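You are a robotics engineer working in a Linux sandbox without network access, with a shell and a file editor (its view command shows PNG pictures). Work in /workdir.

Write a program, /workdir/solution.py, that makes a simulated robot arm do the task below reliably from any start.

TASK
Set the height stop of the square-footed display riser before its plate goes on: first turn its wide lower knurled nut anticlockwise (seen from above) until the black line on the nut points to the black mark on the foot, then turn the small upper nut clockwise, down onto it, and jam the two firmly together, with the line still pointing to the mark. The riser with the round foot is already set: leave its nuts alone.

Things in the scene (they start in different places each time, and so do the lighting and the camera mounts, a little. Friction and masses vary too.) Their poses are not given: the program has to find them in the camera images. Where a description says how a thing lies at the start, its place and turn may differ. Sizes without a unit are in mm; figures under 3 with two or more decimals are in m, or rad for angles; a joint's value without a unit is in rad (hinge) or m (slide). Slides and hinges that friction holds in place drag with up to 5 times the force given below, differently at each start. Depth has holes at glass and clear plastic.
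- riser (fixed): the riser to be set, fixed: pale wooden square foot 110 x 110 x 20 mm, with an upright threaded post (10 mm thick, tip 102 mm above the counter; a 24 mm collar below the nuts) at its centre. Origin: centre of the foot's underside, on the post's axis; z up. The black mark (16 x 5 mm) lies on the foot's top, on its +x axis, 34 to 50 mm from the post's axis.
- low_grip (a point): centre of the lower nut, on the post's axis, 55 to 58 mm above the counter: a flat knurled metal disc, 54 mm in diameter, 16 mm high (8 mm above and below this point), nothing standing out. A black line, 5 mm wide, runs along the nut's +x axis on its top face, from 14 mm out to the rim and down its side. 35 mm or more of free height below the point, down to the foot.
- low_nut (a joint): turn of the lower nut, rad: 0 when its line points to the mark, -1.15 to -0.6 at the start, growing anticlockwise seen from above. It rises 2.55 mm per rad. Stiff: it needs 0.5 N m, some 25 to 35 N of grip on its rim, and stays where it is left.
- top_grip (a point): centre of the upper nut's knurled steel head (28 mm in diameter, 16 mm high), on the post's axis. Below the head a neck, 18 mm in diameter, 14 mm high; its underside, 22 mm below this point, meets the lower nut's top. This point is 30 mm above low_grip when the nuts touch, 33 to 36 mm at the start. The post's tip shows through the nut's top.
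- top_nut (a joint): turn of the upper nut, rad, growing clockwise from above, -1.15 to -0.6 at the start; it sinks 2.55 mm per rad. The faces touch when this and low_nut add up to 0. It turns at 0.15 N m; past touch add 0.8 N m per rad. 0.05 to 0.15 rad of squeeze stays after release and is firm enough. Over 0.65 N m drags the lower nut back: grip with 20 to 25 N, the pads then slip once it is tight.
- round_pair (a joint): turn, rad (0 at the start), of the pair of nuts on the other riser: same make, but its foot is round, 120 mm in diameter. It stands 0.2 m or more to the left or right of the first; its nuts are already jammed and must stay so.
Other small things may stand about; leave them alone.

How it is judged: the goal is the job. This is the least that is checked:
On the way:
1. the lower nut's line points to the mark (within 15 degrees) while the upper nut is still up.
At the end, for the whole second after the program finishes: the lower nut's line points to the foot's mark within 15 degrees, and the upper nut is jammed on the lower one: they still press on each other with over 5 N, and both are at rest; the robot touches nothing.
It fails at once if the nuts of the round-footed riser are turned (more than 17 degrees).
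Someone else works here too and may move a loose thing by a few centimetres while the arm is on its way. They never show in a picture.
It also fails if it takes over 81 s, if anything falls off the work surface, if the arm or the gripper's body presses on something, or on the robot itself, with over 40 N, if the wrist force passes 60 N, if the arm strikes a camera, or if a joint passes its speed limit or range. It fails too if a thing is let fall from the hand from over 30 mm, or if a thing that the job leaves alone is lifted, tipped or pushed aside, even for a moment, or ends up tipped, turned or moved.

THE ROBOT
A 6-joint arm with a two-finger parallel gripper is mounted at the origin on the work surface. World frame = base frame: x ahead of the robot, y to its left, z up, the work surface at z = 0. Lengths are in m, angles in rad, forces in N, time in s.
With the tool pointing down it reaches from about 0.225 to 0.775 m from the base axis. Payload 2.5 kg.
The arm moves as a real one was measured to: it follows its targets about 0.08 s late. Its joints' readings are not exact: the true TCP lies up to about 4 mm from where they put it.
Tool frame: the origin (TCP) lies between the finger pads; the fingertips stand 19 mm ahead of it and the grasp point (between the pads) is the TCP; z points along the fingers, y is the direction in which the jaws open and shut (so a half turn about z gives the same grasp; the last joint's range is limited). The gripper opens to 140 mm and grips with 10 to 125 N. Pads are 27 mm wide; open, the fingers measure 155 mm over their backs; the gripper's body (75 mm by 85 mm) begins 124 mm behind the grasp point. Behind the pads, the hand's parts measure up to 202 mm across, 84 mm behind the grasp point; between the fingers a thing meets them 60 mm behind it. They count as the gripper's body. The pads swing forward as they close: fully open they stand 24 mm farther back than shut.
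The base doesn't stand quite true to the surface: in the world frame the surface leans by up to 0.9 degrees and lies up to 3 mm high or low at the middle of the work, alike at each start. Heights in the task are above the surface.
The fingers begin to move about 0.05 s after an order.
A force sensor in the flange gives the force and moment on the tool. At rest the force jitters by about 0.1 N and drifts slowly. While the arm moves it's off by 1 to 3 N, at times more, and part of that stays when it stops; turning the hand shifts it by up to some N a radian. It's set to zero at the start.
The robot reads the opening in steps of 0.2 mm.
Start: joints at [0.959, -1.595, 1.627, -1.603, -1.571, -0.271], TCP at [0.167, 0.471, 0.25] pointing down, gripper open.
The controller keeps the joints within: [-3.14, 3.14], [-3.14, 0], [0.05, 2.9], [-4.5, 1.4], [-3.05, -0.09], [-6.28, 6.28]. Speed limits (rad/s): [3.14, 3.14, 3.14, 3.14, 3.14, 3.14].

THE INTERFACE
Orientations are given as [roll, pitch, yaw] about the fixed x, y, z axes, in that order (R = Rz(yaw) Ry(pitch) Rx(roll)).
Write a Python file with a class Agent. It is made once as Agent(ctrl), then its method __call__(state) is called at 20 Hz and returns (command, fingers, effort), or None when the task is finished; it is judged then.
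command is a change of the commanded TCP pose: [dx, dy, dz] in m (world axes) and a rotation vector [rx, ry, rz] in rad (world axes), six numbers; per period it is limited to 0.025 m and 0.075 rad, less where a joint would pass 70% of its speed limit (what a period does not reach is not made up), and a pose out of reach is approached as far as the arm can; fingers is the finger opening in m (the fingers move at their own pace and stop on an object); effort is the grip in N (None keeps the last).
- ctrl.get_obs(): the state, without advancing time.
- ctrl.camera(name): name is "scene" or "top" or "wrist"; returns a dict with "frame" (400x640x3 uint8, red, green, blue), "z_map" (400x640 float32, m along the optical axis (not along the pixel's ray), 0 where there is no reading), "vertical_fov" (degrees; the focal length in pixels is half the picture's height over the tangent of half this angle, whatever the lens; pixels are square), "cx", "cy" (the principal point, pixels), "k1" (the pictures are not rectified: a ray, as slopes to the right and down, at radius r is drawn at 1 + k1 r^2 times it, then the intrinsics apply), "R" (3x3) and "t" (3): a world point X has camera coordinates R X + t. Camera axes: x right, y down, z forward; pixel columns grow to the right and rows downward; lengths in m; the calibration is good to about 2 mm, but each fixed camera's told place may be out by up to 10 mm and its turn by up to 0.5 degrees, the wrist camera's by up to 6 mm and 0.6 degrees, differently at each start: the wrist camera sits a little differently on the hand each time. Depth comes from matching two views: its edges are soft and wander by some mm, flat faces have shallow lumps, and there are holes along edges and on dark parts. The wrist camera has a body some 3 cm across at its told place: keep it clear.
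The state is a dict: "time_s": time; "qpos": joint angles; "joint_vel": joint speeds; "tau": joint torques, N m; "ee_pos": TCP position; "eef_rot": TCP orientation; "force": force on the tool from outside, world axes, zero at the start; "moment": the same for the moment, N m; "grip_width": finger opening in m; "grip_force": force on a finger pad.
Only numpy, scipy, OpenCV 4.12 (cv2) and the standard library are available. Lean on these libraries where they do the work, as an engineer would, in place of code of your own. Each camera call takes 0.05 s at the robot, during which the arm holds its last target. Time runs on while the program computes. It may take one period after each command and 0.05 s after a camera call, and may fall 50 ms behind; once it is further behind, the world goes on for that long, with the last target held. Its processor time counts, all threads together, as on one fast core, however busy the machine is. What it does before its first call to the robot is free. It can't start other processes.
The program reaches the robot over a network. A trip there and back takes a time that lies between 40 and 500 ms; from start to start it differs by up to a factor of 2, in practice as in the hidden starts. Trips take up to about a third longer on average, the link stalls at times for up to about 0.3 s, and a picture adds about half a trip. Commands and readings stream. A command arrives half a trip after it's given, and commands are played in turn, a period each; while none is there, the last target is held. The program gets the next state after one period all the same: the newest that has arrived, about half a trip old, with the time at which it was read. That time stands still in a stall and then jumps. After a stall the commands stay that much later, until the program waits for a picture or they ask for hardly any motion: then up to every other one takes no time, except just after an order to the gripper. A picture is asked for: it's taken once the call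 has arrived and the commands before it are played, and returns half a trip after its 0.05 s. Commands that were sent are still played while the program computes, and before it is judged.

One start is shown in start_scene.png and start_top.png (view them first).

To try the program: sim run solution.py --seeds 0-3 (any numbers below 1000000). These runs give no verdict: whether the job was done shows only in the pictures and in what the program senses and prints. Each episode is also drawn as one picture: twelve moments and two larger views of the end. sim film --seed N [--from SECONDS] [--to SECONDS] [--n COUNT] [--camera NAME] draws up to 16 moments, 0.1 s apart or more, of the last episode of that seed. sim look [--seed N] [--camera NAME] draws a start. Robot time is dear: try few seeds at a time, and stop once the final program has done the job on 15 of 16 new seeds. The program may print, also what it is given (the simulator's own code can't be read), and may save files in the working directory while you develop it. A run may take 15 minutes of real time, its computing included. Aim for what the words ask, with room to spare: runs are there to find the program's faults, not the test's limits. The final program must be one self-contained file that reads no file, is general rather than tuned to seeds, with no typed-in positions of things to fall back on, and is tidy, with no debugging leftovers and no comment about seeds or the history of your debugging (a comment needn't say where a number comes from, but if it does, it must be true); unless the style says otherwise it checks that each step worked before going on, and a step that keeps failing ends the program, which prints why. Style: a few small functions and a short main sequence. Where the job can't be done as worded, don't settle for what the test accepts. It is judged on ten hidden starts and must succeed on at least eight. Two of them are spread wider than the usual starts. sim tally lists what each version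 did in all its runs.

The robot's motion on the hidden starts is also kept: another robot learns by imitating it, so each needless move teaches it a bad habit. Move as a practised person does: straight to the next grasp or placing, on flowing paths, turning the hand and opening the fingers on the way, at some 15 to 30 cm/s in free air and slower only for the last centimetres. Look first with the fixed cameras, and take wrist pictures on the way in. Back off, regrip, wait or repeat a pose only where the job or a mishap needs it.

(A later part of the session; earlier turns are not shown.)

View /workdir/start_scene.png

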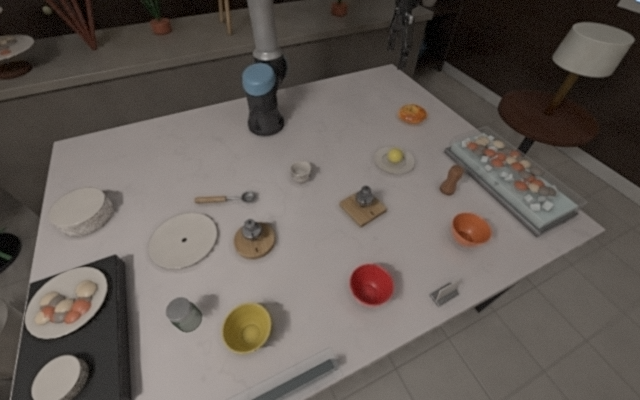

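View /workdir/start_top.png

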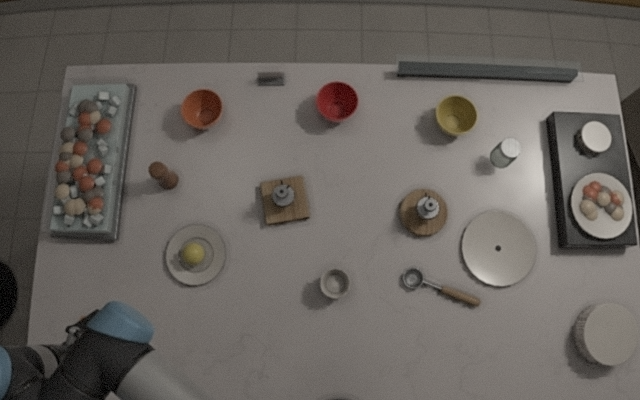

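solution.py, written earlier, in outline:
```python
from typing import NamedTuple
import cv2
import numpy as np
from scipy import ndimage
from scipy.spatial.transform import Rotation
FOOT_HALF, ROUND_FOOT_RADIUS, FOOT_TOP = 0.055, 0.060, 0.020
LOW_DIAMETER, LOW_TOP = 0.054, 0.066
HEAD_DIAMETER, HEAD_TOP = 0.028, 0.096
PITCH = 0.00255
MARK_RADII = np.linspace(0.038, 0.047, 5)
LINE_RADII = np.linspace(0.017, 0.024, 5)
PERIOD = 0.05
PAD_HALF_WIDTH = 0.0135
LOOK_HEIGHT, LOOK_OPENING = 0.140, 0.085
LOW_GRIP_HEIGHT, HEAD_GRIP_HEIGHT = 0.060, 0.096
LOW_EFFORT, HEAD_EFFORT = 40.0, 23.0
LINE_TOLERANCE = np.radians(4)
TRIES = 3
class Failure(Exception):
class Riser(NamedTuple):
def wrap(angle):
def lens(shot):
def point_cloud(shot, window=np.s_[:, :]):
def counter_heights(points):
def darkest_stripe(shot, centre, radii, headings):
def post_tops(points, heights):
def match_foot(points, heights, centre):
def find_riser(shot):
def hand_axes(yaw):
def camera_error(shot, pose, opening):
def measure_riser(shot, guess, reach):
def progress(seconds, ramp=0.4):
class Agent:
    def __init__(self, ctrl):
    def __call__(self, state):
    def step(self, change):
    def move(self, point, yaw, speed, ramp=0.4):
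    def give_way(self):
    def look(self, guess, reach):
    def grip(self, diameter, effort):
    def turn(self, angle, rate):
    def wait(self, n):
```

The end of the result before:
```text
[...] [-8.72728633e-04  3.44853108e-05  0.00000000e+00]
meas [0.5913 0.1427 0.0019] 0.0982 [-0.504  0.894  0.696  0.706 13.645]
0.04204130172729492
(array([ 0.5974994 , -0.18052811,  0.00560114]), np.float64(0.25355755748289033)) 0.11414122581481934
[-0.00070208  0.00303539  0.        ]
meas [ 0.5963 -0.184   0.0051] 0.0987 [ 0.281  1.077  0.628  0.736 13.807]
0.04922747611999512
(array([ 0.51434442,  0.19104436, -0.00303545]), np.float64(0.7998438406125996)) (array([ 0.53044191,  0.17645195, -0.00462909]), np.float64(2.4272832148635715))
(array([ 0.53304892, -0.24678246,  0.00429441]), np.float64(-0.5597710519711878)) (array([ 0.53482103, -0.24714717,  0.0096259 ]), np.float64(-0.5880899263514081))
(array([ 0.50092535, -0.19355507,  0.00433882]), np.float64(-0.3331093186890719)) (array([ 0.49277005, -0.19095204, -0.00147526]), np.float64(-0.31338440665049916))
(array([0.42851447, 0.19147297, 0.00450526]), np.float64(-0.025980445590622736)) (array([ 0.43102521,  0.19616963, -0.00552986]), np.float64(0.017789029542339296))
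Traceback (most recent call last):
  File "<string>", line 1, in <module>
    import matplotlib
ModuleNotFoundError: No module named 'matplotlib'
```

```bash
cd /workdir; cat > lg.py <<'E'
import pickle,glob,sys,numpy as np
from solution import hand_axes
np.set_printoptions(suppress=True,linewidth=200)
f=sorted(glob.glob('data/run*'))[int(sys.argv[1])];L=pickle.load(open(f,'rb'))
for i,(st,p,o,e) in enumerate(L['rows']):
    if st['ee_pos'][2]>.135 or i%int(sys.argv[2]):continue
    R=hand_axes(st['eef_rot'][2])
    print('%3d %5.2f cmd %6.1f %6.1f %5.1f %6.3f | %6.1f %6.1f %5.1f %6.3f | w %3.0f %5.1f g %4.1f | Ft %5.1f %5.1f Fz %5.1f M %5.2f %5.2f %6.3f'%(i,st['time_s'],*p[:3]*1e3,p[3],*st['ee_pos']*1e3,st['eef_rot'][2],o*1e3,st['grip_width']*1e3,st['grip_force'],*(R.T@st['force'])[:2],st['force'][2],*(R.T@st['moment'])[:2],st['moment'][2]))
E
cat solution.py tail.py > dev.py; sim run dev.py --seeds 5; python3 lg.py -1 1
```

```text
seed 5: ran (14.6 s, 0.07 s of it while the program computed)
  peaks (forces smoothed over 0.04 s; joint_speed as a share of its limit): {'wrist_N': 6.84, 'joint_speed': 0.24}
  printed:
    shift [0.00364675 0.00317312 0.        ]
    meas [ 0.5046  0.0963 -0.0021] 0.0976 [-0.502  0.577  0.55   0.742 13.954]
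    meas [ 0.5052  0.0973 -0.0023] 0.0975 [-0.512  0.03   0.633  0.721 14.209]
    meas [ 0.5039  0.0962 -0.0023] 0.0948 [-0.504  0.019  0.598  0.693 13.863]
    /workdir/data/run_1799219460550.pkl
seed 5 drawn, picture: /workdir/pics/film_9_5.png
1 run
 58  3.77 cmd  505.0   96.7  82.9 -0.943 |  505.8   97.5 131.2 -0.943 | w  70  69.9 g  0.0 | Ft   6.8  -1.1 Fz   0.7 M  0.03  0.39 -0.228
 59  3.85 cmd  504.9   96.6  76.0 -0.943 |  505.7   97.4 124.0 -0.943 | w  70  69.9 g  0.0 | Ft   6.9  -0.4 Fz  -0.4 M  0.07  0.37 -0.226
 60  3.89 cmd  504.8   96.5  69.7 -0.943 |  505.3   97.3 120.3 -0.943 | w  70  69.9 g  0.0 | Ft   5.4  -1.4 Fz  -0.7 M  0.01  0.29 -0.215
 61  3.95 cmd  504.7   96.4  64.5 -0.943 |  505.6   97.2 114.9 -0.943 | w  70  69.9 g  0.0 | Ft   5.6  -0.5 Fz   1.6 M  0.05  0.35 -0.207
 62  4.00 cmd  504.7   96.4  60.9 -0.943 |  505.5   97.1 108.5 -0.943 | w  70  69.9 g  0.0 | Ft   6.7  -1.9 Fz   0.3 M  0.05  0.39 -0.241
 63  4.07 cmd  504.7   96.3  58.9 -0.943 |  505.3   97.0  99.0 -0.943 | w  70  69.9 g  0.0 | Ft   6.0  -1.4 Fz   0.6 M  0.04  0.35 -0.211
 64  4.11 cmd  504.6   96.3  58.1 -0.943 |  505.2   96.9  93.0 -0.943 | w  70  69.9 g  0.0 | Ft   5.7  -0.7 Fz   0.4 M  0.04  0.37 -0.241
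 65  4.16 cmd  504.6   96.3  57.9 -0.943 |  505.1   96.8  85.8 -0.943 | w  70  69.9 g  0.0 | Ft   6.0  -0.8 Fz  -0.6 M  0.05  0.37 -0.228
 66  4.19 cmd  504.6   96.3  57.9 -0.943 |  505.0   96.7  81.1 -0.943 | w  70  69.9 g  0.0 | Ft   6.0  -0.8 Fz   0.4 M  0.03  0.37 -0.215
 67  4.26 cmd  504.6   96.3  57.9 -0.943 |  504.8   96.6  72.3 -0.943 | w  70  69.9 g  0.0 | Ft   5.5  -2.4 Fz   0.1 M  0.08  0.35 -0.219
 68  4.31 cmd  504.6   96.3  57.9 -0.943 |  504.6   96.5  66.8 -0.943 | w  70  69.9 g  0.0 | Ft   6.0  -0.5 Fz   0.1 M  0.05  0.37 -0.238
 69  4.37 cmd  504.6   96.3  57.9 -0.943 |  504.5   96.4  62.0 -0.943 | w  70  69.9 g  0.0 | Ft   6.6  -1.8 Fz  -0.1 M  0.07  0.33 -0.226
 70  4.42 cmd  504.6   96.3  57.9 -0.943 |  504.4   96.4  59.6 -0.943 | w  70  69.9 g  0.0 | Ft   6.4  -1.8 Fz   0.3 M  0.10  0.37 -0.253
 71  4.47 cmd  504.6   96.3  57.9 -0.943 |  504.5   96.3  58.4 -0.943 | w   0  69.9 g  0.0 | Ft   5.5  -1.5 Fz   0.3 M  0.09  0.33 -0.214
 72  4.51 cmd  504.6   96.3  57.9 -0.943 |  504.5   96.3  57.9 -0.943 | w   0  69.9 g  0.0 | Ft   5.7  -1.3 Fz   0.4 M  0.10  0.34 -0.232
 73  4.56 cmd  504.6   96.3  57.9 -0.943 |  504.6   96.3  57.8 -0.943 | w   0  69.9 g  0.0 | Ft   6.1  -1.5 Fz   0.6 M  0.10  0.36 -0.243
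 74  4.61 cmd  504.6   96.3  57.9 -0.943 |  504.6   96.3  57.8 -0.943 | w   0  69.9 g  0.0 | Ft   6.2  -1.4 Fz   0.6 M  0.10  0.36 -0.249
 75  4.67 cmd  504.6   96.3  57.9 -0.943 |  504.6   96.3  57.9 -0.943 | w   0  69.9 g  0.0 | Ft   6.0  -1.7 Fz   0.8 M  0.10  0.36 -0.253
 76  4.70 cmd  504.6   96.3  57.9 -0.943 |  504.6   96.3  57.9 -0.943 | w   0  69.9 g  0.0 | Ft   6.3  -1.1 Fz   1.0 M  0.11  0.36 -0.243
 77  4.75 cmd  504.6   96.3  57.9 -0.943 |  504.6   96.3  57.9 -0.943 | w   0  62.1 g  0.0 | Ft   6.3  -1.3 Fz   0.6 M  0.10  0.36 -0.250
 78  4.78 cmd  504.6   96.3  57.9 -0.943 |  504.6   96.3  57.9 -0.943 | w   0  53.8 g  2.9 | Ft   7.0  -0.8 Fz   0.6 M  1.03  0.50 -0.261
 79  4.83 cmd  504.6   96.3  57.9 -0.943 |  504.9   96.5  58.2 -0.943 | w   0  52.0 g 40.4 | Ft   4.9  -1.6 Fz   5.4 M  0.21 -0.16 -0.264
 80  4.86 cmd  504.6   96.3  57.9 -0.943 |  504.9   96.5  58.2 -0.943 | w   0  52.0 g 40.4 | Ft   4.9  -1.9 Fz   5.4 M  0.24 -0.10 -0.259
 81  4.91 cmd  504.6   96.3  58.0 -0.943 |  504.9   96.5  58.2 -0.943 | w   0  52.0 g 40.4 | Ft   4.9  -1.4 Fz   4.9 M  0.23 -0.10 -0.240
 82  5.01 cmd  504.6   96.3  58.0 -0.943 |  504.9   96.5  58.2 -0.943 | w   0  52.0 g 40.4 | Ft   5.1  -1.5 Fz   5.3 M  0.24 -0.10 -0.255
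 83  5.06 cmd  504.6   96.3  58.0 -0.943 |  504.9   96.5  58.2 -0.943 | w   0  52.0 g 40.4 | Ft   4.9  -1.6 Fz   5.3 M  0.23 -0.09 -0.251
 84  5.08 cmd  504.6   96.3  58.0 -0.943 |  504.9   96.5  58.2 -0.943 | w   0  52.0 g 40.4 | Ft   5.0  -1.7 Fz   4.8 M  0.23 -0.08 -0.253
 85  5.13 cmd  504.6   96.3  58.1 -0.943 |  504.9   96.5  58.2 -0.943 | w   0  52.0 g 40.4 | Ft   5.0  -1.3 Fz   4.9 M  0.24 -0.09 -0.243
 86  5.20 cmd  504.6   96.3  58.1 -0.943 |  504.9   96.5  58.2 -0.943 | w   0  52.0 g 40.3 | Ft   4.8  -1.7 Fz   4.3 M  0.31 -0.04 -0.248
 87  5.27 cmd  504.6   96.3  58.1 -0.943 |  504.9   96.5  58.2 -0.943 | w   0  52.0 g 40.3 | Ft   5.2  -2.1 Fz   3.8 M  0.40  0.02 -0.258
 88  5.30 cmd  504.6   96.3  58.1 -0.943 |  504.9   96.5  58.2 -0.943 | w   0  52.0 g 40.3 | Ft   5.5  -2.5 Fz   3.2 M  0.43  0.06 -0.251
 89  5.34 cmd  504.6   96.3  58.1 -0.943 |  504.9   96.5  58.2 -0.943 | w   0  52.0 g 40.2 | Ft   5.5  -2.3 Fz   2.7 M  0.48  0.10 -0.261
 90  5.42 cmd  504.6   96.3  58.1 -0.943 |  504.9   96.5  58.3 -0.943 | w   0  52.0 g 40.2 | Ft   5.9  -3.0 Fz   2.0 M  0.61  0.19 -0.258
 91  5.46 cmd  504.6   96.3  58.1 -0.939 |  504.9   96.5  58.3 -0.943 | w   0  52.0 g 40.1 | Ft   5.8  -3.1 Fz   1.7 M  0.65  0.23 -0.261
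 92  5.51 cmd  504.6   96.3  58.2 -0.927 |  504.9   96.5  58.3 -0.943 | w   0  52.0 g 40.1 | Ft   6.2  -3.1 Fz   1.4 M  0.68  0.26 -0.253
 93  5.56 cmd  504.6   96.3  58.2 -0.901 |  504.9   96.5  58.3 -0.943 | w   0  52.0 g 40.1 | Ft   6.2  -3.3 Fz   1.3 M  0.71  0.26 -0.259
 94  5.62 cmd  504.6   96.3  58.3 -0.866 |  504.9   96.5  58.3 -0.943 | w   0  52.0 g 40.1 | Ft   6.2  -2.9 Fz   0.8 M  0.72  0.28 -0.267
 95  5.67 cmd  504.6   96.3  58.4 -0.827 |  504.9   96.5  58.3 -0.943 | w   0  52.0 g 40.1 | Ft   6.1  -3.1 Fz   0.9 M  0.72  0.29 -0.266
 96  5.69 cmd  504.6   96.3  58.5 -0.789 |  504.9   96.5  58.3 -0.942 | w   0  52.0 g 40.1 | Ft   6.1  -3.0 Fz   0.9 M  0.73  0.28 -0.263
 97  5.74 cmd  504.6   96.3  58.6 -0.750 |  504.9   96.5  58.3 -0.941 | w   0  52.0 g 40.1 | Ft   6.0  -3.2 Fz   1.0 M  0.74  0.27 -0.334
 98  5.81 cmd  504.6   96.3  58.7 -0.712 |  504.9   96.5  58.3 -0.929 | w   0  52.0 g 40.1 | Ft   6.5  -2.9 Fz   0.6 M  0.85  0.33 -0.734
 99  5.86 cmd  504.6   96.3  58.8 -0.673 |  504.9   96.5  58.3 -0.908 | w   0  52.0 g 40.1 | Ft   6.1  -3.3 Fz   1.2 M  0.92  0.27 -0.751
100  5.91 cmd  504.6   96.3  58.9 -0.635 |  504.9   96.5  58.4 -0.877 | w   0  52.0 g 40.1 | Ft   5.5  -3.5 Fz   0.5 M  0.98  0.30 -0.748
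101  5.97 cmd  504.6   96.3  59.0 -0.597 |  504.9   96.5  58.5 -0.843 | w   0  52.0 g 40.1 | Ft   5.8  -3.7 Fz  -0.1 M  1.08  0.34 -0.743
102  6.02 cmd  504.6   96.3  59.1 -0.558 |  504.9   96.5  58.6 -0.821 | w   0  52.0 g 40.1 | Ft   5.6  -4.2 Fz  -0.7 M  1.12  0.34 -0.731
103  6.06 cmd  504.7   96.3  59.2 -0.520 |  504.9   96.5  58.6 -0.795 | w   0  52.0 g 40.1 | Ft   7.1  -4.4 Fz  -0.6 M  1.18  0.48 -0.774
104  6.09 cmd  504.7   96.3  59.3 -0.481 |  504.9   96.6  58.7 -0.771 | w   0  52.0 g 40.1 | Ft   6.4  -4.2 Fz  -1.0 M  1.19  0.47 -0.738
105  6.17 cmd  504.7   96.3  59.4 -0.443 |  505.0   96.6  58.8 -0.715 | w   0  52.0 g 40.1 | Ft   6.6  -4.3 Fz  -0.8 M  1.28  0.55 -0.731
106  6.22 cmd  504.7   96.3  59.5 -0.407 |  505.0   96.6  58.9 -0.676 | w   0  52.0 g 40.1 | Ft   6.4  -4.0 Fz  -1.0 M  1.34  0.61 -0.732
107  6.27 cmd  504.7   96.4  59.5 -0.382 |  505.0   96.6  59.0 -0.638 | w   0  52.0 g 40.1 | Ft   6.1  -5.1 Fz  -2.3 M  1.41  0.69 -0.724
108  6.31 cmd  504.7   96.4  59.6 -0.369 |  505.0   96.6  59.1 -0.606 | w   0  52.0 g 40.1 | Ft   6.4  -4.3 Fz  -1.9 M  1.45  0.73 -0.711
109  6.36 cmd  504.7   96.4  59.6 -0.366 |  505.0   96.7  59.2 -0.567 | w   0  52.0 g 40.1 | Ft   7.4  -4.9 Fz  -1.4 M  1.52  0.79 -0.734
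110  6.42 cmd  504.7   96.4  59.6 -0.366 |  505.0   96.7  59.3 -0.522 | w   0  52.0 g 40.1 | Ft   6.7  -5.2 Fz  -1.6 M  1.57  0.77 -0.691
111  6.47 cmd  504.7   96.4  59.6 -0.366 |  505.0   96.7  59.4 -0.484 | w   0  52.0 g 40.1 | Ft   7.5  -4.5 Fz  -2.0 M  1.58  0.86 -0.696
112  6.51 cmd  504.7   96.4  59.6 -0.366 |  505.1   96.7  59.5 -0.453 | w   0  52.0 g 40.1 | Ft   8.3  -4.9 Fz  -1.9 M  1.64  0.92 -0.729
113  6.56 cmd  504.7   96.4  59.6 -0.366 |  505.1   96.8  59.6 -0.418 | w  66  52.0 g 40.1 | Ft   7.5  -3.6 Fz  -1.6 M  1.59  0.92 -0.680
114  6.94 cmd  504.7   96.4  59.6 -0.366 |  505.1   96.9  59.7 -0.366 | w  66  52.0 g 40.1 | Ft   7.4  -3.9 Fz  -0.9 M  1.54  0.88 -0.677
115  6.99 cmd  504.7   96.4  59.6 -0.366 |  505.1   96.9  59.7 -0.366 | w  66  52.0 g 40.1 | Ft   7.5  -4.1 Fz  -1.0 M  1.54  0.89 -0.681
116  7.04 cmd  504.7   96.4  59.6 -0.366 |  505.1   96.9  59.7 -0.366 | w  66  52.0 g 40.1 | Ft   7.3  -4.1 Fz  -1.0 M  1.54  0.88 -0.676
117  7.09 cmd  504.7   96.4  59.6 -0.366 |  505.1   96.9  59.7 -0.366 | w  66  52.0 g 40.1 | Ft   7.4  -4.0 Fz  -0.9 M  1.53  0.87 -0.673
118  7.13 cmd  504.7   96.4  59.6 -0.366 |  505.1   96.9  59.7 -0.366 | w  66  52.0 g 40.1 | Ft   7.3  -3.8 Fz  -1.0 M  1.54  0.88 -0.670
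119  7.18 cmd  504.7   96.4  59.6 -0.366 |  504.8   96.6  59.5 -0.366 | w  66  61.9 g  0.0 | Ft   4.8   1.4 Fz  -0.0 M -0.13  0.29 -0.154
120  7.21 cmd  504.7   96.4  59.6 -0.366 |  504.7   96.5  59.5 -0.366 | w  66  65.3 g  0.0 | Ft   5.0   1.5 Fz   0.1 M -0.11  0.31 -0.146
121  7.26 cmd  504.7   96.4  59.6 -0.366 |  504.7   96.4  59.6 -0.366 | w  66  66.0 g  0.0 | Ft   5.4   1.4 Fz  -0.1 M -0.09  0.31 -0.146
122  7.34 cmd  504.7   96.4  59.6 -0.366 |  504.8   96.4  59.6 -0.366 | w  66  66.0 g  0.0 | Ft   5.2   1.3 Fz  -0.1 M -0.09  0.32 -0.148
123  7.35 cmd  504.7   96.4  59.8 -0.366 |  504.7   96.4  59.6 -0.366 | w  66  66.0 g  0.0 | Ft   5.4   1.1 Fz  -0.0 M -0.09  0.31 -0.148
124  7.40 cmd  504.7   96.4  60.6 -0.366 |  504.7   96.4  59.6 -0.366 | w  66  66.0 g  0.0 | Ft   5.4   1.2 Fz   0.3 M -0.09  0.32 -0.155
125  7.49 cmd  504.7   96.4  62.5 -0.366 |  504.7   96.4  59.6 -0.366 | w  66  66.0 g  0.0 | Ft   5.5   1.1 Fz  -0.2 M -0.08  0.32 -0.144
126  7.53 cmd  504.7   96.4  65.9 -0.366 |  504.7   96.4  59.6 -0.366 | w  66  66.0 g  0.0 | Ft   5.5   1.2 Fz  -0.1 M -0.08  0.33 -0.150
127  7.59 cmd  504.7   96.4  70.9 -0.366 |  504.7   96.4  59.6 -0.366 | w  66  66.0 g  0.0 | Ft   5.3   1.3 Fz   0.0 M -0.09  0.32 -0.146
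128  7.64 cmd  504.7   96.4  76.7 -0.366 |  504.7   96.4  59.6 -0.366 | w  66  66.0 g  0.0 | Ft   5.4   1.1 Fz  -0.1 M -0.10  0.31 -0.150
129  7.68 cmd  504.7   96.4  82.6 -0.366 |  504.7   96.4  59.6 -0.366 | w  66  66.0 g  0.0 | Ft   5.1   1.4 Fz  -0.2 M -0.09  0.31 -0.152
130  7.73 cmd  504.7   96.4  87.5 -0.366 |  504.7   96.4  59.8 -0.366 | w  66  66.0 g  0.0 | Ft   5.3   1.0 Fz  -0.5 M -0.10  0.31 -0.142
131  7.78 cmd  504.7   96.4  90.9 -0.366 |  504.6   96.4  60.6 -0.366 | w  66  66.0 g  0.0 | Ft   5.4   1.3 Fz  -0.6 M -0.08  0.30 -0.141
132  7.83 cmd  504.7   96.4  92.9 -0.366 |  504.6   96.4  62.3 -0.366 | w  66  66.0 g  0.0 | Ft   4.9   1.0 Fz  -1.4 M -0.08  0.31 -0.156
133  7.88 cmd  504.7   96.4  93.7 -0.366 |  504.5   96.4  65.4 -0.366 | w  66  66.0 g  0.0 | Ft   5.8   0.7 Fz  -0.8 M -0.07  0.30 -0.157
134  7.93 cmd  504.7   96.4  93.9 -0.366 |  504.5   96.4  69.8 -0.366 | w  66  66.0 g  0.0 | Ft   5.6   0.7 Fz  -1.2 M -0.05  0.29 -0.137
135  7.99 cmd  504.7   96.4  93.9 -0.366 |  504.6   96.4  76.3 -0.366 | w  66  66.0 g  0.0 | Ft   5.8   0.4 Fz  -0.7 M -0.06  0.33 -0.173
136  8.04 cmd  504.7   96.4  93.9 -0.366 |  504.8   96.4  81.9 -0.366 | w  66  66.0 g  0.0 | Ft   5.3  -0.4 Fz   0.2 M -0.04  0.30 -0.148
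137  8.09 cmd  504.7   96.4  93.9 -0.366 |  504.9   96.4  86.8 -0.366 | w  66  66.0 g  0.0 | Ft   5.5   0.4 Fz   1.0 M  0.00  0.29 -0.166
138  8.10 cmd  504.7   96.4  93.9 -0.366 |  504.9   96.4  87.5 -0.366 | w  66  66.0 g  0.0 | Ft   4.8   0.2 Fz   0.5 M -0.03  0.28 -0.153
139  8.10 cmd  504.7   96.4  93.9 -0.366 |  504.9   96.4  87.5 -0.366 | w  66  66.0 g  0.0 | Ft   4.8   0.2 Fz   0.5 M -0.03  0.28 -0.153
140  8.24 cmd  504.7   96.4  93.9 -0.366 |  504.9   96.4  93.6 -0.366 | w   0  66.0 g  0.0 | Ft   5.0   0.7 Fz  -0.0 M -0.06  0.31 -0.158
141  8.28 cmd  504.7   96.4  93.9 -0.366 |  504.9   96.4  93.9 -0.366 | w   0  66.0 g  0.0 | Ft   4.9   0.8 Fz  -0.2 M -0.07  0.30 -0.155
142  8.33 cmd  504.7   96.4  93.9 -0.366 |  504.8   96.4  93.9 -0.366 | w   0  66.0 g  0.0 | Ft   5.0   0.5 Fz   0.0 M -0.05  0.30 -0.145
143  8.37 cmd  504.7   96.4  93.9 -0.366 |  504.8   96.4  93.9 -0.366 | w   0  66.0 g  0.0 | Ft   5.1   0.6 Fz  -0.2 M -0.05  0.31 -0.154
144  8.43 cmd  504.7   96.4  93.9 -0.366 |  504.8   96.4  93.9 -0.366 | w   0  66.0 g  0.0 | Ft   5.3   0.6 Fz   0.0 M -0.05  0.31 -0.162
145  8.48 cmd  504.7   96.4  93.9 -0.366 |  504.8   96.4  93.9 -0.366 | w   0  66.0 g  0.0 | Ft   5.1   0.8 Fz  -0.3 M -0.05  0.32 -0.152
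146  8.52 cmd  504.7   96.4  93.9 -0.366 |  504.8   96.4  93.9 -0.366 | w   0  60.0 g  0.0 | Ft   5.1   0.5 Fz  -0.4 M -0.05  0.31 -0.180
147  8.58 cmd  504.7   96.4  93.9 -0.366 |  504.8   96.4  93.9 -0.366 | w   0  43.7 g  0.0 | Ft   5.4   0.6 Fz  -0.3 M -0.05  0.32 -0.173
148  8.63 cmd  504.7   96.4  93.9 -0.366 |  504.7   96.4  93.9 -0.366 | w   0  31.1 g  0.0 | Ft   5.4   0.6 Fz  -0.5 M -0.05  0.32 -0.170
149  8.68 cmd  504.7   96.4  93.9 -0.366 |  505.0   96.9  94.1 -0.366 | w   0  26.5 g 26.4 | Ft   3.5  -2.7 Fz   2.2 M  0.88 -0.34 -0.163
150  8.73 cmd  504.7   96.4  93.9 -0.366 |  505.0   96.9  94.1 -0.366 | w   0  26.5 g 26.5 | Ft   4.1  -3.0 Fz   2.8 M  1.14 -0.03 -0.158
151  8.78 cmd  504.7   96.5  93.9 -0.366 |  505.0   96.9  94.1 -0.366 | w   0  26.5 g 26.5 | Ft   4.1  -3.0 Fz   3.1 M  1.13 -0.01 -0.160
152  8.83 cmd  504.7   96.5  93.9 -0.366 |  505.0   96.9  94.1 -0.366 | w   0  26.5 g 26.5 | Ft   4.3  -3.0 Fz   3.1 M  1.14 -0.02 -0.159
153  8.86 cmd  504.7   96.5  93.9 -0.366 |  505.0   96.9  94.1 -0.366 | w   0  26.5 g 26.5 | Ft   4.0  -2.9 Fz   2.7 M  1.13 -0.02 -0.160
154  8.91 cmd  504.7   96.5  93.9 -0.366 |  505.0   96.9  94.1 -0.366 | w   0  26.5 g 26.5 | Ft   4.0  -2.8 Fz   2.9 M  1.12 -0.01 -0.166
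155  8.96 cmd  504.7   96.5  93.9 -0.366 |  505.0   96.9  94.1 -0.366 | w   0  26.5 g 26.5 | Ft   4.0  -2.9 Fz   3.1 M  1.12 -0.01 -0.168
156  9.01 cmd  504.7   96.5  93.9 -0.366 |  505.0   96.9  94.1 -0.366 | w   0  26.5 g 26.5 | Ft   4.2  -2.9 Fz   2.7 M  1.09  0.00 -0.163
157  9.09 cmd  504.7   96.6  93.9 -0.366 |  505.0   96.9  94.1 -0.366 | w   0  26.5 g 26.5 | Ft   4.2  -2.9 Fz   2.5 M  1.07  0.06 -0.170
158  9.13 cmd  504.7   96.6  94.0 -0.366 |  505.0   96.9  94.1 -0.366 | w   0  26.5 g 26.4 | Ft   4.5  -3.0 Fz   2.4 M  1.04  0.08 -0.166
159  9.18 cmd  504.7   96.6  94.0 -0.366 |  505.0   96.9  94.1 -0.366 | w   0  26.5 g 26.4 | Ft   4.6  -3.0 Fz   2.2 M  1.02  0.11 -0.170
160  9.22 cmd  504.7   96.6  94.0 -0.368 |  505.0   96.9  94.1 -0.366 | w   0  26.5 g 26.4 | Ft   4.5  -2.9 Fz   2.2 M  1.00  0.12 -0.169
161  9.28 cmd  504.7   96.6  93.9 -0.378 |  505.0   96.9  94.1 -0.366 | w   0  26.5 g 26.4 | Ft   4.7  -2.6 Fz   2.1 M  0.99  0.15 -0.156
162  9.28 cmd  504.7   96.6  93.9 -0.398 |  505.0   96.9  94.1 -0.366 | w   0  26.5 g 26.4 | Ft   4.7  -2.6 Fz   2.1 M  0.99  0.15 -0.156
163  9.28 cmd  504.7   96.6  93.8 -0.426 |  505.0   96.9  94.1 -0.366 | w   0  26.5 g 26.4 | Ft   4.7  -2.6 Fz   2.1 M  0.99  0.15 -0.156
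164  9.42 cmd  504.7   96.6  93.7 -0.456 |  505.0   96.9  94.1 -0.366 | w   0  26.5 g 26.4 | Ft   5.2  -2.6 Fz   2.3 M  0.92  0.20 -0.170
165  9.47 cmd  504.7   96.7  93.7 -0.486 |  505.0   96.9  94.1 -0.366 | w   0  26.5 g 26.4 | Ft   4.9  -2.7 Fz   1.9 M  0.89  0.23 -0.162
166  9.54 cmd  504.7   96.7  93.6 -0.516 |  505.0   96.9  94.2 -0.366 | w   0  26.5 g 26.4 | Ft   4.9  -2.1 Fz   2.1 M  0.88  0.22 -0.169
167  9.59 cmd  504.7   96.7  93.5 -0.545 |  505.0   96.9  94.1 -0.367 | w   0  26.5 g 26.4 | Ft   4.9  -2.0 Fz   2.4 M  0.87  0.22 -0.133
168  9.63 cmd  504.7   96.7  93.4 -0.575 |  505.0   96.9  94.1 -0.370 | w   0  26.5 g 26.4 | Ft   5.1  -2.2 Fz   2.5 M  0.85  0.22 -0.092
169  9.68 cmd  504.7   96.7  93.4 -0.605 |  504.9   96.9  94.1 -0.381 | w   0  26.5 g 26.4 | Ft   5.1  -1.8 Fz   2.6 M  0.77  0.21 -0.014
170  9.74 cmd  504.7   96.7  93.3 -0.635 |  505.0   96.9  94.1 -0.404 | w   0  26.5 g 26.4 | Ft   5.6  -1.8 Fz   2.1 M  0.69  0.20 -0.013
171  9.79 cmd  504.7   96.7  93.2 -0.665 |  504.9   96.9  94.0 -0.430 | w   0  26.5 g 26.4 | Ft   5.7  -1.7 Fz   2.1 M  0.66  0.20 -0.035
172  9.84 cmd  504.7   96.7  93.1 -0.695 |  504.9   96.9  93.9 -0.459 | w   0  26.5 g 26.4 | Ft   4.4  -1.2 Fz   2.3 M  0.57  0.16 -0.014
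173  9.89 cmd  504.7   96.7  93.1 -0.725 |  504.9   96.9  93.9 -0.488 | w   0  26.5 g 26.4 | Ft   4.0  -1.5 Fz   2.6 M  0.50  0.12  0.001
174  9.93 cmd  504.7   96.7  93.0 -0.755 |  504.9   96.9  93.8 -0.508 | w   0  26.5 g 26.4 | Ft   5.0  -1.9 Fz   2.3 M  0.48  0.17 -0.036
175  9.95 cmd  504.7   96.7  92.9 -0.785 |  504.9   96.9  93.8 -0.523 | w   0  26.5 g 26.4 | Ft   4.9  -1.2 Fz   1.9 M  0.45  0.16 -0.041
176 10.00 cmd  504.7   96.7  92.9 -0.815 |  504.9   96.9  93.7 -0.553 | w   0  26.5 g 26.4 | Ft   4.8  -1.0 Fz   2.3 M  0.38  0.15 -0.038
177 10.08 cmd  504.7   96.7  92.8 -0.845 |  504.9   96.9  93.6 -0.603 | w   0  26.5 g 26.4 | Ft   5.2  -0.5 Fz   2.3 M  0.31  0.13 -0.039
178 10.13 cmd  504.7   96.7  92.7 -0.875 |  504.9   96.8  93.5 -0.633 | w   0  26.5 g 26.4 | Ft   5.1  -1.8 Fz   2.5 M  0.28  0.11 -0.055
179 10.19 cmd  504.7   96.7  92.6 -0.905 |  504.9   96.8  93.4 -0.668 | w   0  26.5 g 26.4 | Ft   5.1  -1.2 Fz   2.5 M  0.22  0.07 -0.053
180 10.23 cmd  504.7   96.7  92.6 -0.935 |  504.9   96.8  93.3 -0.693 | w   0  26.5 g 26.4 | Ft   5.6  -1.2 Fz   2.2 M  0.19  0.09 -0.054
181 10.28 cmd  504.7   96.7  92.5 -0.965 |  504.9   96.8  93.3 -0.723 | w   0  26.5 g 26.4 | Ft   5.6  -0.0 Fz   1.8 M  0.11  0.09 -0.055
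182 10.32 cmd  504.7   96.7  92.4 -0.995 |  504.9   96.8  93.2 -0.748 | w   0  26.5 g 26.5 | Ft   5.2  -1.2 Fz   2.8 M  0.09  0.09 -0.070
183 10.39 cmd  504.7   96.7  92.4 -1.025 |  504.9   96.8  93.1 -0.788 | w   0  26.5 g 26.5 | Ft   5.2  -0.5 Fz   2.9 M  0.03  0.07 -0.056
184 10.44 cmd  504.7   96.7  92.3 -1.054 |  504.8   96.8  93.0 -0.818 | w   0  26.5 g 26.5 | Ft   3.9  -0.8 Fz   3.0 M -0.03  0.02 -0.042
185 10.48 cmd  504.7   96.7  92.2 -1.084 |  504.8   96.8  92.9 -0.843 | w   0  26.5 g 26.5 | Ft   4.8  -0.9 Fz   2.5 M -0.05  0.04 -0.066
186 10.54 cmd  504.7   96.7  92.1 -1.114 |  504.8   96.8  92.9 -0.878 | w   0  26.5 g 26.5 | Ft   5.1  -0.6 Fz   2.8 M -0.14  0.07 -0.073
187 10.59 cmd  504.7   96.7  92.1 -1.144 |  504.8   96.7  92.8 -0.908 | w   0  26.5 g 26.5 | Ft   5.4  -0.1 Fz   2.7 M -0.20  0.09 -0.077
188 10.63 cmd  504.7   96.7  92.0 -1.174 |  504.8   96.7  92.7 -0.933 | w   0  26.5 g 26.5 | Ft   5.1  -0.5 Fz   3.0 M -0.23  0.07 -0.077
189 10.69 cmd  504.7   96.7  91.9 -1.204 |  504.8   96.7  92.6 -0.968 | w   0  26.5 g 26.5 | Ft   5.0  -0.2 Fz   2.8 M -0.26  0.09 -0.080
190 10.74 cmd  504.7   96.7  91.9 -1.234 |  504.8   96.7  92.6 -0.997 | w   0  26.5 g 26.5 | Ft   5.1  -0.5 Fz   3.1 M -0.31  0.09 -0.084
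191 10.77 cmd  504.7   96.7  91.8 -1.264 |  504.8   96.7  92.5 -1.012 | w   0  26.5 g 26.5 | Ft   5.3  -0.6 Fz   3.2 M -0.34  0.09 -0.065
192 10.82 cmd  504.7   96.7  91.7 -1.294 |  504.8   96.7  92.5 -1.042 | w   0  26.5 g 26.5 | Ft   5.0  -0.6 Fz   3.1 M -0.35  0.10 -0.081
193 10.89 cmd  504.7   96.7  91.7 -1.324 |  504.7   96.7  92.3 -1.087 | w   0  26.5 g 26.5 | Ft   5.8   0.5 Fz   2.9 M -0.44  0.16 -0.099
194 10.93 cmd  504.7   96.7  91.6 -1.354 |  504.7   96.7  92.3 -1.107 | w   0  26.5 g 26.5 | Ft   5.1   0.7 Fz   3.2 M -0.47  0.14 -0.083
195 10.97 cmd  504.7   96.7  91.6 -1.384 |  504.7   96.7  92.2 -1.137 | w   0  26.5 g 26.5 | Ft   5.3  -0.3 Fz   3.3 M -0.51  0.17 -0.100
196 11.03 cmd  504.7   96.7  91.5 -1.414 |  504.7   96.7  92.1 -1.172 | w   0  26.5 g 26.5 | Ft   5.4   0.2 Fz   4.2 M -0.55  0.21 -0.107
197 11.07 cmd  504.7   96.7  91.4 -1.444 |  504.7   96.7  92.1 -1.197 | w   0  26.5 g 26.5 | Ft   5.5  -0.8 Fz   3.2 M -0.56  0.23 -0.115
198 11.12 cmd  504.7   96.6  91.4 -1.474 |  504.7   96.7  92.0 -1.227 | w   0  26.5 g 26.5 | Ft   6.0  -0.2 Fz   2.3 M -0.64  0.25 -0.101
199 11.13 cmd  504.7   96.6  91.3 -1.501 |  504.7   96.7  92.0 -1.232 | w   0  26.5 g 26.5 | Ft   5.6   0.1 Fz   2.9 M -0.65  0.24 -0.083
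200 11.18 cmd  504.7   96.6  91.3 -1.521 |  504.7   96.7  91.9 -1.262 | w   0  26.5 g 26.5 | Ft   5.8  -0.4 Fz   2.2 M -0.65  0.27 -0.094
201 11.27 cmd  504.7   96.6  91.2 -1.531 |  504.6   96.7  91.8 -1.312 | w   0  26.5 g 26.5 | Ft   5.3   0.0 Fz   2.9 M -0.66  0.23 -0.073
202 11.34 cmd  504.7   96.6  91.2 -1.534 |  504.6   96.7  91.7 -1.357 | w   0  26.5 g 26.5 | Ft   5.9  -0.4 Fz   2.5 M -0.65  0.24 -0.049
203 11.39 cmd  504.7   96.6  91.2 -1.534 |  504.6   96.7  91.6 -1.387 | w   0  26.5 g 26.5 | Ft   5.1  -0.3 Fz   2.6 M -0.60  0.22 -0.023
204 11.44 cmd  504.7   96.6  91.2 -1.534 |  504.6   96.7  91.6 -1.417 | w   0  26.5 g 26.5 | Ft   5.4  -0.6 Fz   2.9 M -0.56  0.20 -0.005
205 11.49 cmd  504.7   96.6  91.2 -1.534 |  504.6   96.7  91.5 -1.446 | w   0  26.5 g 26.5 | Ft   5.1  -0.1 Fz   2.9 M -0.62  0.20  0.029
206 11.52 cmd  504.7   96.6  91.2 -1.534 |  504.6   96.7  91.5 -1.461 | w   0  26.5 g 26.5 | Ft   5.4  -0.7 Fz   2.7 M -0.58  0.21  0.017
207 11.57 cmd  504.7   96.6  91.2 -1.534 |  504.6   96.7  91.4 -1.489 | w   0  26.5 g 26.5 | Ft   5.3  -1.1 Fz   2.6 M -0.56  0.17  0.053
208 11.62 cmd  504.7   96.6  91.2 -1.534 |  504.6   96.7  91.4 -1.510 | w  60  26.5 g 26.5 | Ft   4.9  -1.3 Fz   3.6 M -0.54  0.14  0.065
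209 11.67 cmd  504.7   96.6  91.2 -1.534 |  504.6   96.7  91.3 -1.524 | w  60  26.5 g 26.5 | Ft   5.1  -1.1 Fz   3.4 M -0.51  0.18  0.076
210 11.73 cmd  504.7   96.6  91.2 -1.534 |  504.6   96.7  91.3 -1.531 | w  60  26.5 g 26.4 | Ft   5.5  -1.0 Fz   3.0 M -0.47  0.18  0.084
211 11.77 cmd  504.7   96.6  91.2 -1.534 |  504.6   96.7  91.3 -1.532 | w  60  26.5 g 26.4 | Ft   5.2  -0.5 Fz   2.8 M -0.49  0.19  0.085
212 11.83 cmd  504.7   96.6  91.2 -1.534 |  504.6   96.7  91.3 -1.533 | w  60  26.5 g 26.4 | Ft   5.2  -0.5 Fz   2.7 M -0.50  0.20  0.083
213 11.88 cmd  504.7   96.6  91.2 -1.534 |  504.6   96.7  91.3 -1.533 | w  60  27.4 g 12.5 | Ft   5.8  -1.6 Fz  -3.3 M -0.20  0.27  0.050
214 11.94 cmd  504.7   96.6  91.2 -1.534 |  504.7   96.6  91.2 -1.533 | w  60  40.5 g  0.0 | Ft   5.9  -2.9 Fz  -0.0 M  0.16  0.37 -0.269
215 11.99 cmd  504.7   96.6  91.2 -1.534 |  504.7   96.6  91.2 -1.534 | w  60  52.9 g  0.0 | Ft   5.9  -2.8 Fz   0.3 M  0.18  0.36 -0.265
216 12.04 cmd  504.7   96.6  91.2 -1.534 |  504.7   96.6  91.2 -1.534 | w  60  59.8 g  0.0 | Ft   5.7  -2.8 Fz   0.1 M  0.17  0.36 -0.271
217 12.09 cmd  504.7   96.6  91.2 -1.534 |  504.7   96.6  91.2 -1.534 | w  60  60.0 g  0.0 | Ft   5.9  -3.0 Fz  -0.0 M  0.17  0.36 -0.264
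218 12.13 cmd  504.7   96.6  91.4 -1.534 |  504.7   96.6  91.2 -1.534 | w  60  60.0 g  0.0 | Ft   6.1  -3.0 Fz   0.0 M  0.18  0.36 -0.259
219 12.18 cmd  504.7   96.6  92.2 -1.534 |  504.7   96.6  91.2 -1.534 | w  60  60.0 g  0.0 | Ft   5.9  -3.0 Fz   0.2 M  0.17  0.35 -0.272
220 12.22 cmd  504.7   96.6  94.1 -1.534 |  504.7   96.6  91.2 -1.534 | w  60  60.0 g  0.0 | Ft   5.8  -3.1 Fz   0.0 M  0.18  0.36 -0.263
221 12.27 cmd  504.7   96.6  97.4 -1.534 |  504.7   96.6  91.2 -1.534 | w  60  60.0 g  0.0 | Ft   5.8  -3.0 Fz   0.4 M  0.17  0.36 -0.262
222 12.34 cmd  504.7   96.5 102.2 -1.534 |  504.7   96.6  91.2 -1.534 | w  60  60.0 g  0.0 | Ft   5.9  -3.1 Fz  -0.0 M  0.17  0.36 -0.273
223 12.38 cmd  504.7   96.5 108.1 -1.534 |  504.7   96.6  91.2 -1.534 | w  60  60.0 g  0.0 | Ft   6.0  -2.8 Fz   0.4 M  0.17  0.35 -0.272
224 12.44 cmd  504.7   96.5 114.6 -1.534 |  504.7   96.6  91.3 -1.534 | w  60  60.0 g  0.0 | Ft   5.8  -3.0 Fz  -0.1 M  0.17  0.36 -0.268
225 12.49 cmd  504.7   96.4 121.0 -1.534 |  504.6   96.6  91.7 -1.534 | w  60  60.0 g  0.0 | Ft   5.7  -2.9 Fz  -0.1 M  0.18  0.35 -0.269
226 12.53 cmd  504.7   96.4 126.9 -1.534 |  504.6   96.6  92.4 -1.534 | w  60  60.0 g  0.0 | Ft   6.3  -2.9 Fz  -0.7 M  0.15  0.37 -0.261
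227 12.57 cmd  504.6   96.4 131.7 -1.534 |  504.5   96.6  94.3 -1.534 | w  60  60.0 g  0.0 | Ft   6.1  -2.5 Fz  -0.6 M  0.17  0.36 -0.267
228 12.62 cmd  504.6   96.3 135.0 -1.534 |  504.5   96.6  97.5 -1.534 | w  60  60.0 g  0.0 | Ft   6.6  -3.1 Fz  -0.4 M  0.18  0.39 -0.281
229 12.69 cmd  504.6   96.3 136.9 -1.534 |  504.5   96.5 103.9 -1.534 | w  60  60.0 g  0.0 | Ft   6.1  -3.2 Fz  -1.0 M  0.18  0.39 -0.281
230 12.72 cmd  504.6   96.3 137.7 -1.534 |  504.5   96.5 107.7 -1.534 | w  60  60.0 g  0.0 | Ft   5.9  -3.6 Fz  -0.3 M  0.17  0.35 -0.265
231 12.77 cmd  504.6   96.3 137.9 -1.534 |  504.6   96.5 113.0 -1.534 | w  60  60.0 g  0.0 | Ft   5.8  -3.2 Fz   0.3 M  0.17  0.35 -0.262
232 12.82 cmd  504.6   96.3 137.9 -1.534 |  504.7   96.4 119.4 -1.534 | w  60  60.0 g  0.0 | Ft   5.6  -3.2 Fz   0.2 M  0.17  0.38 -0.283
```

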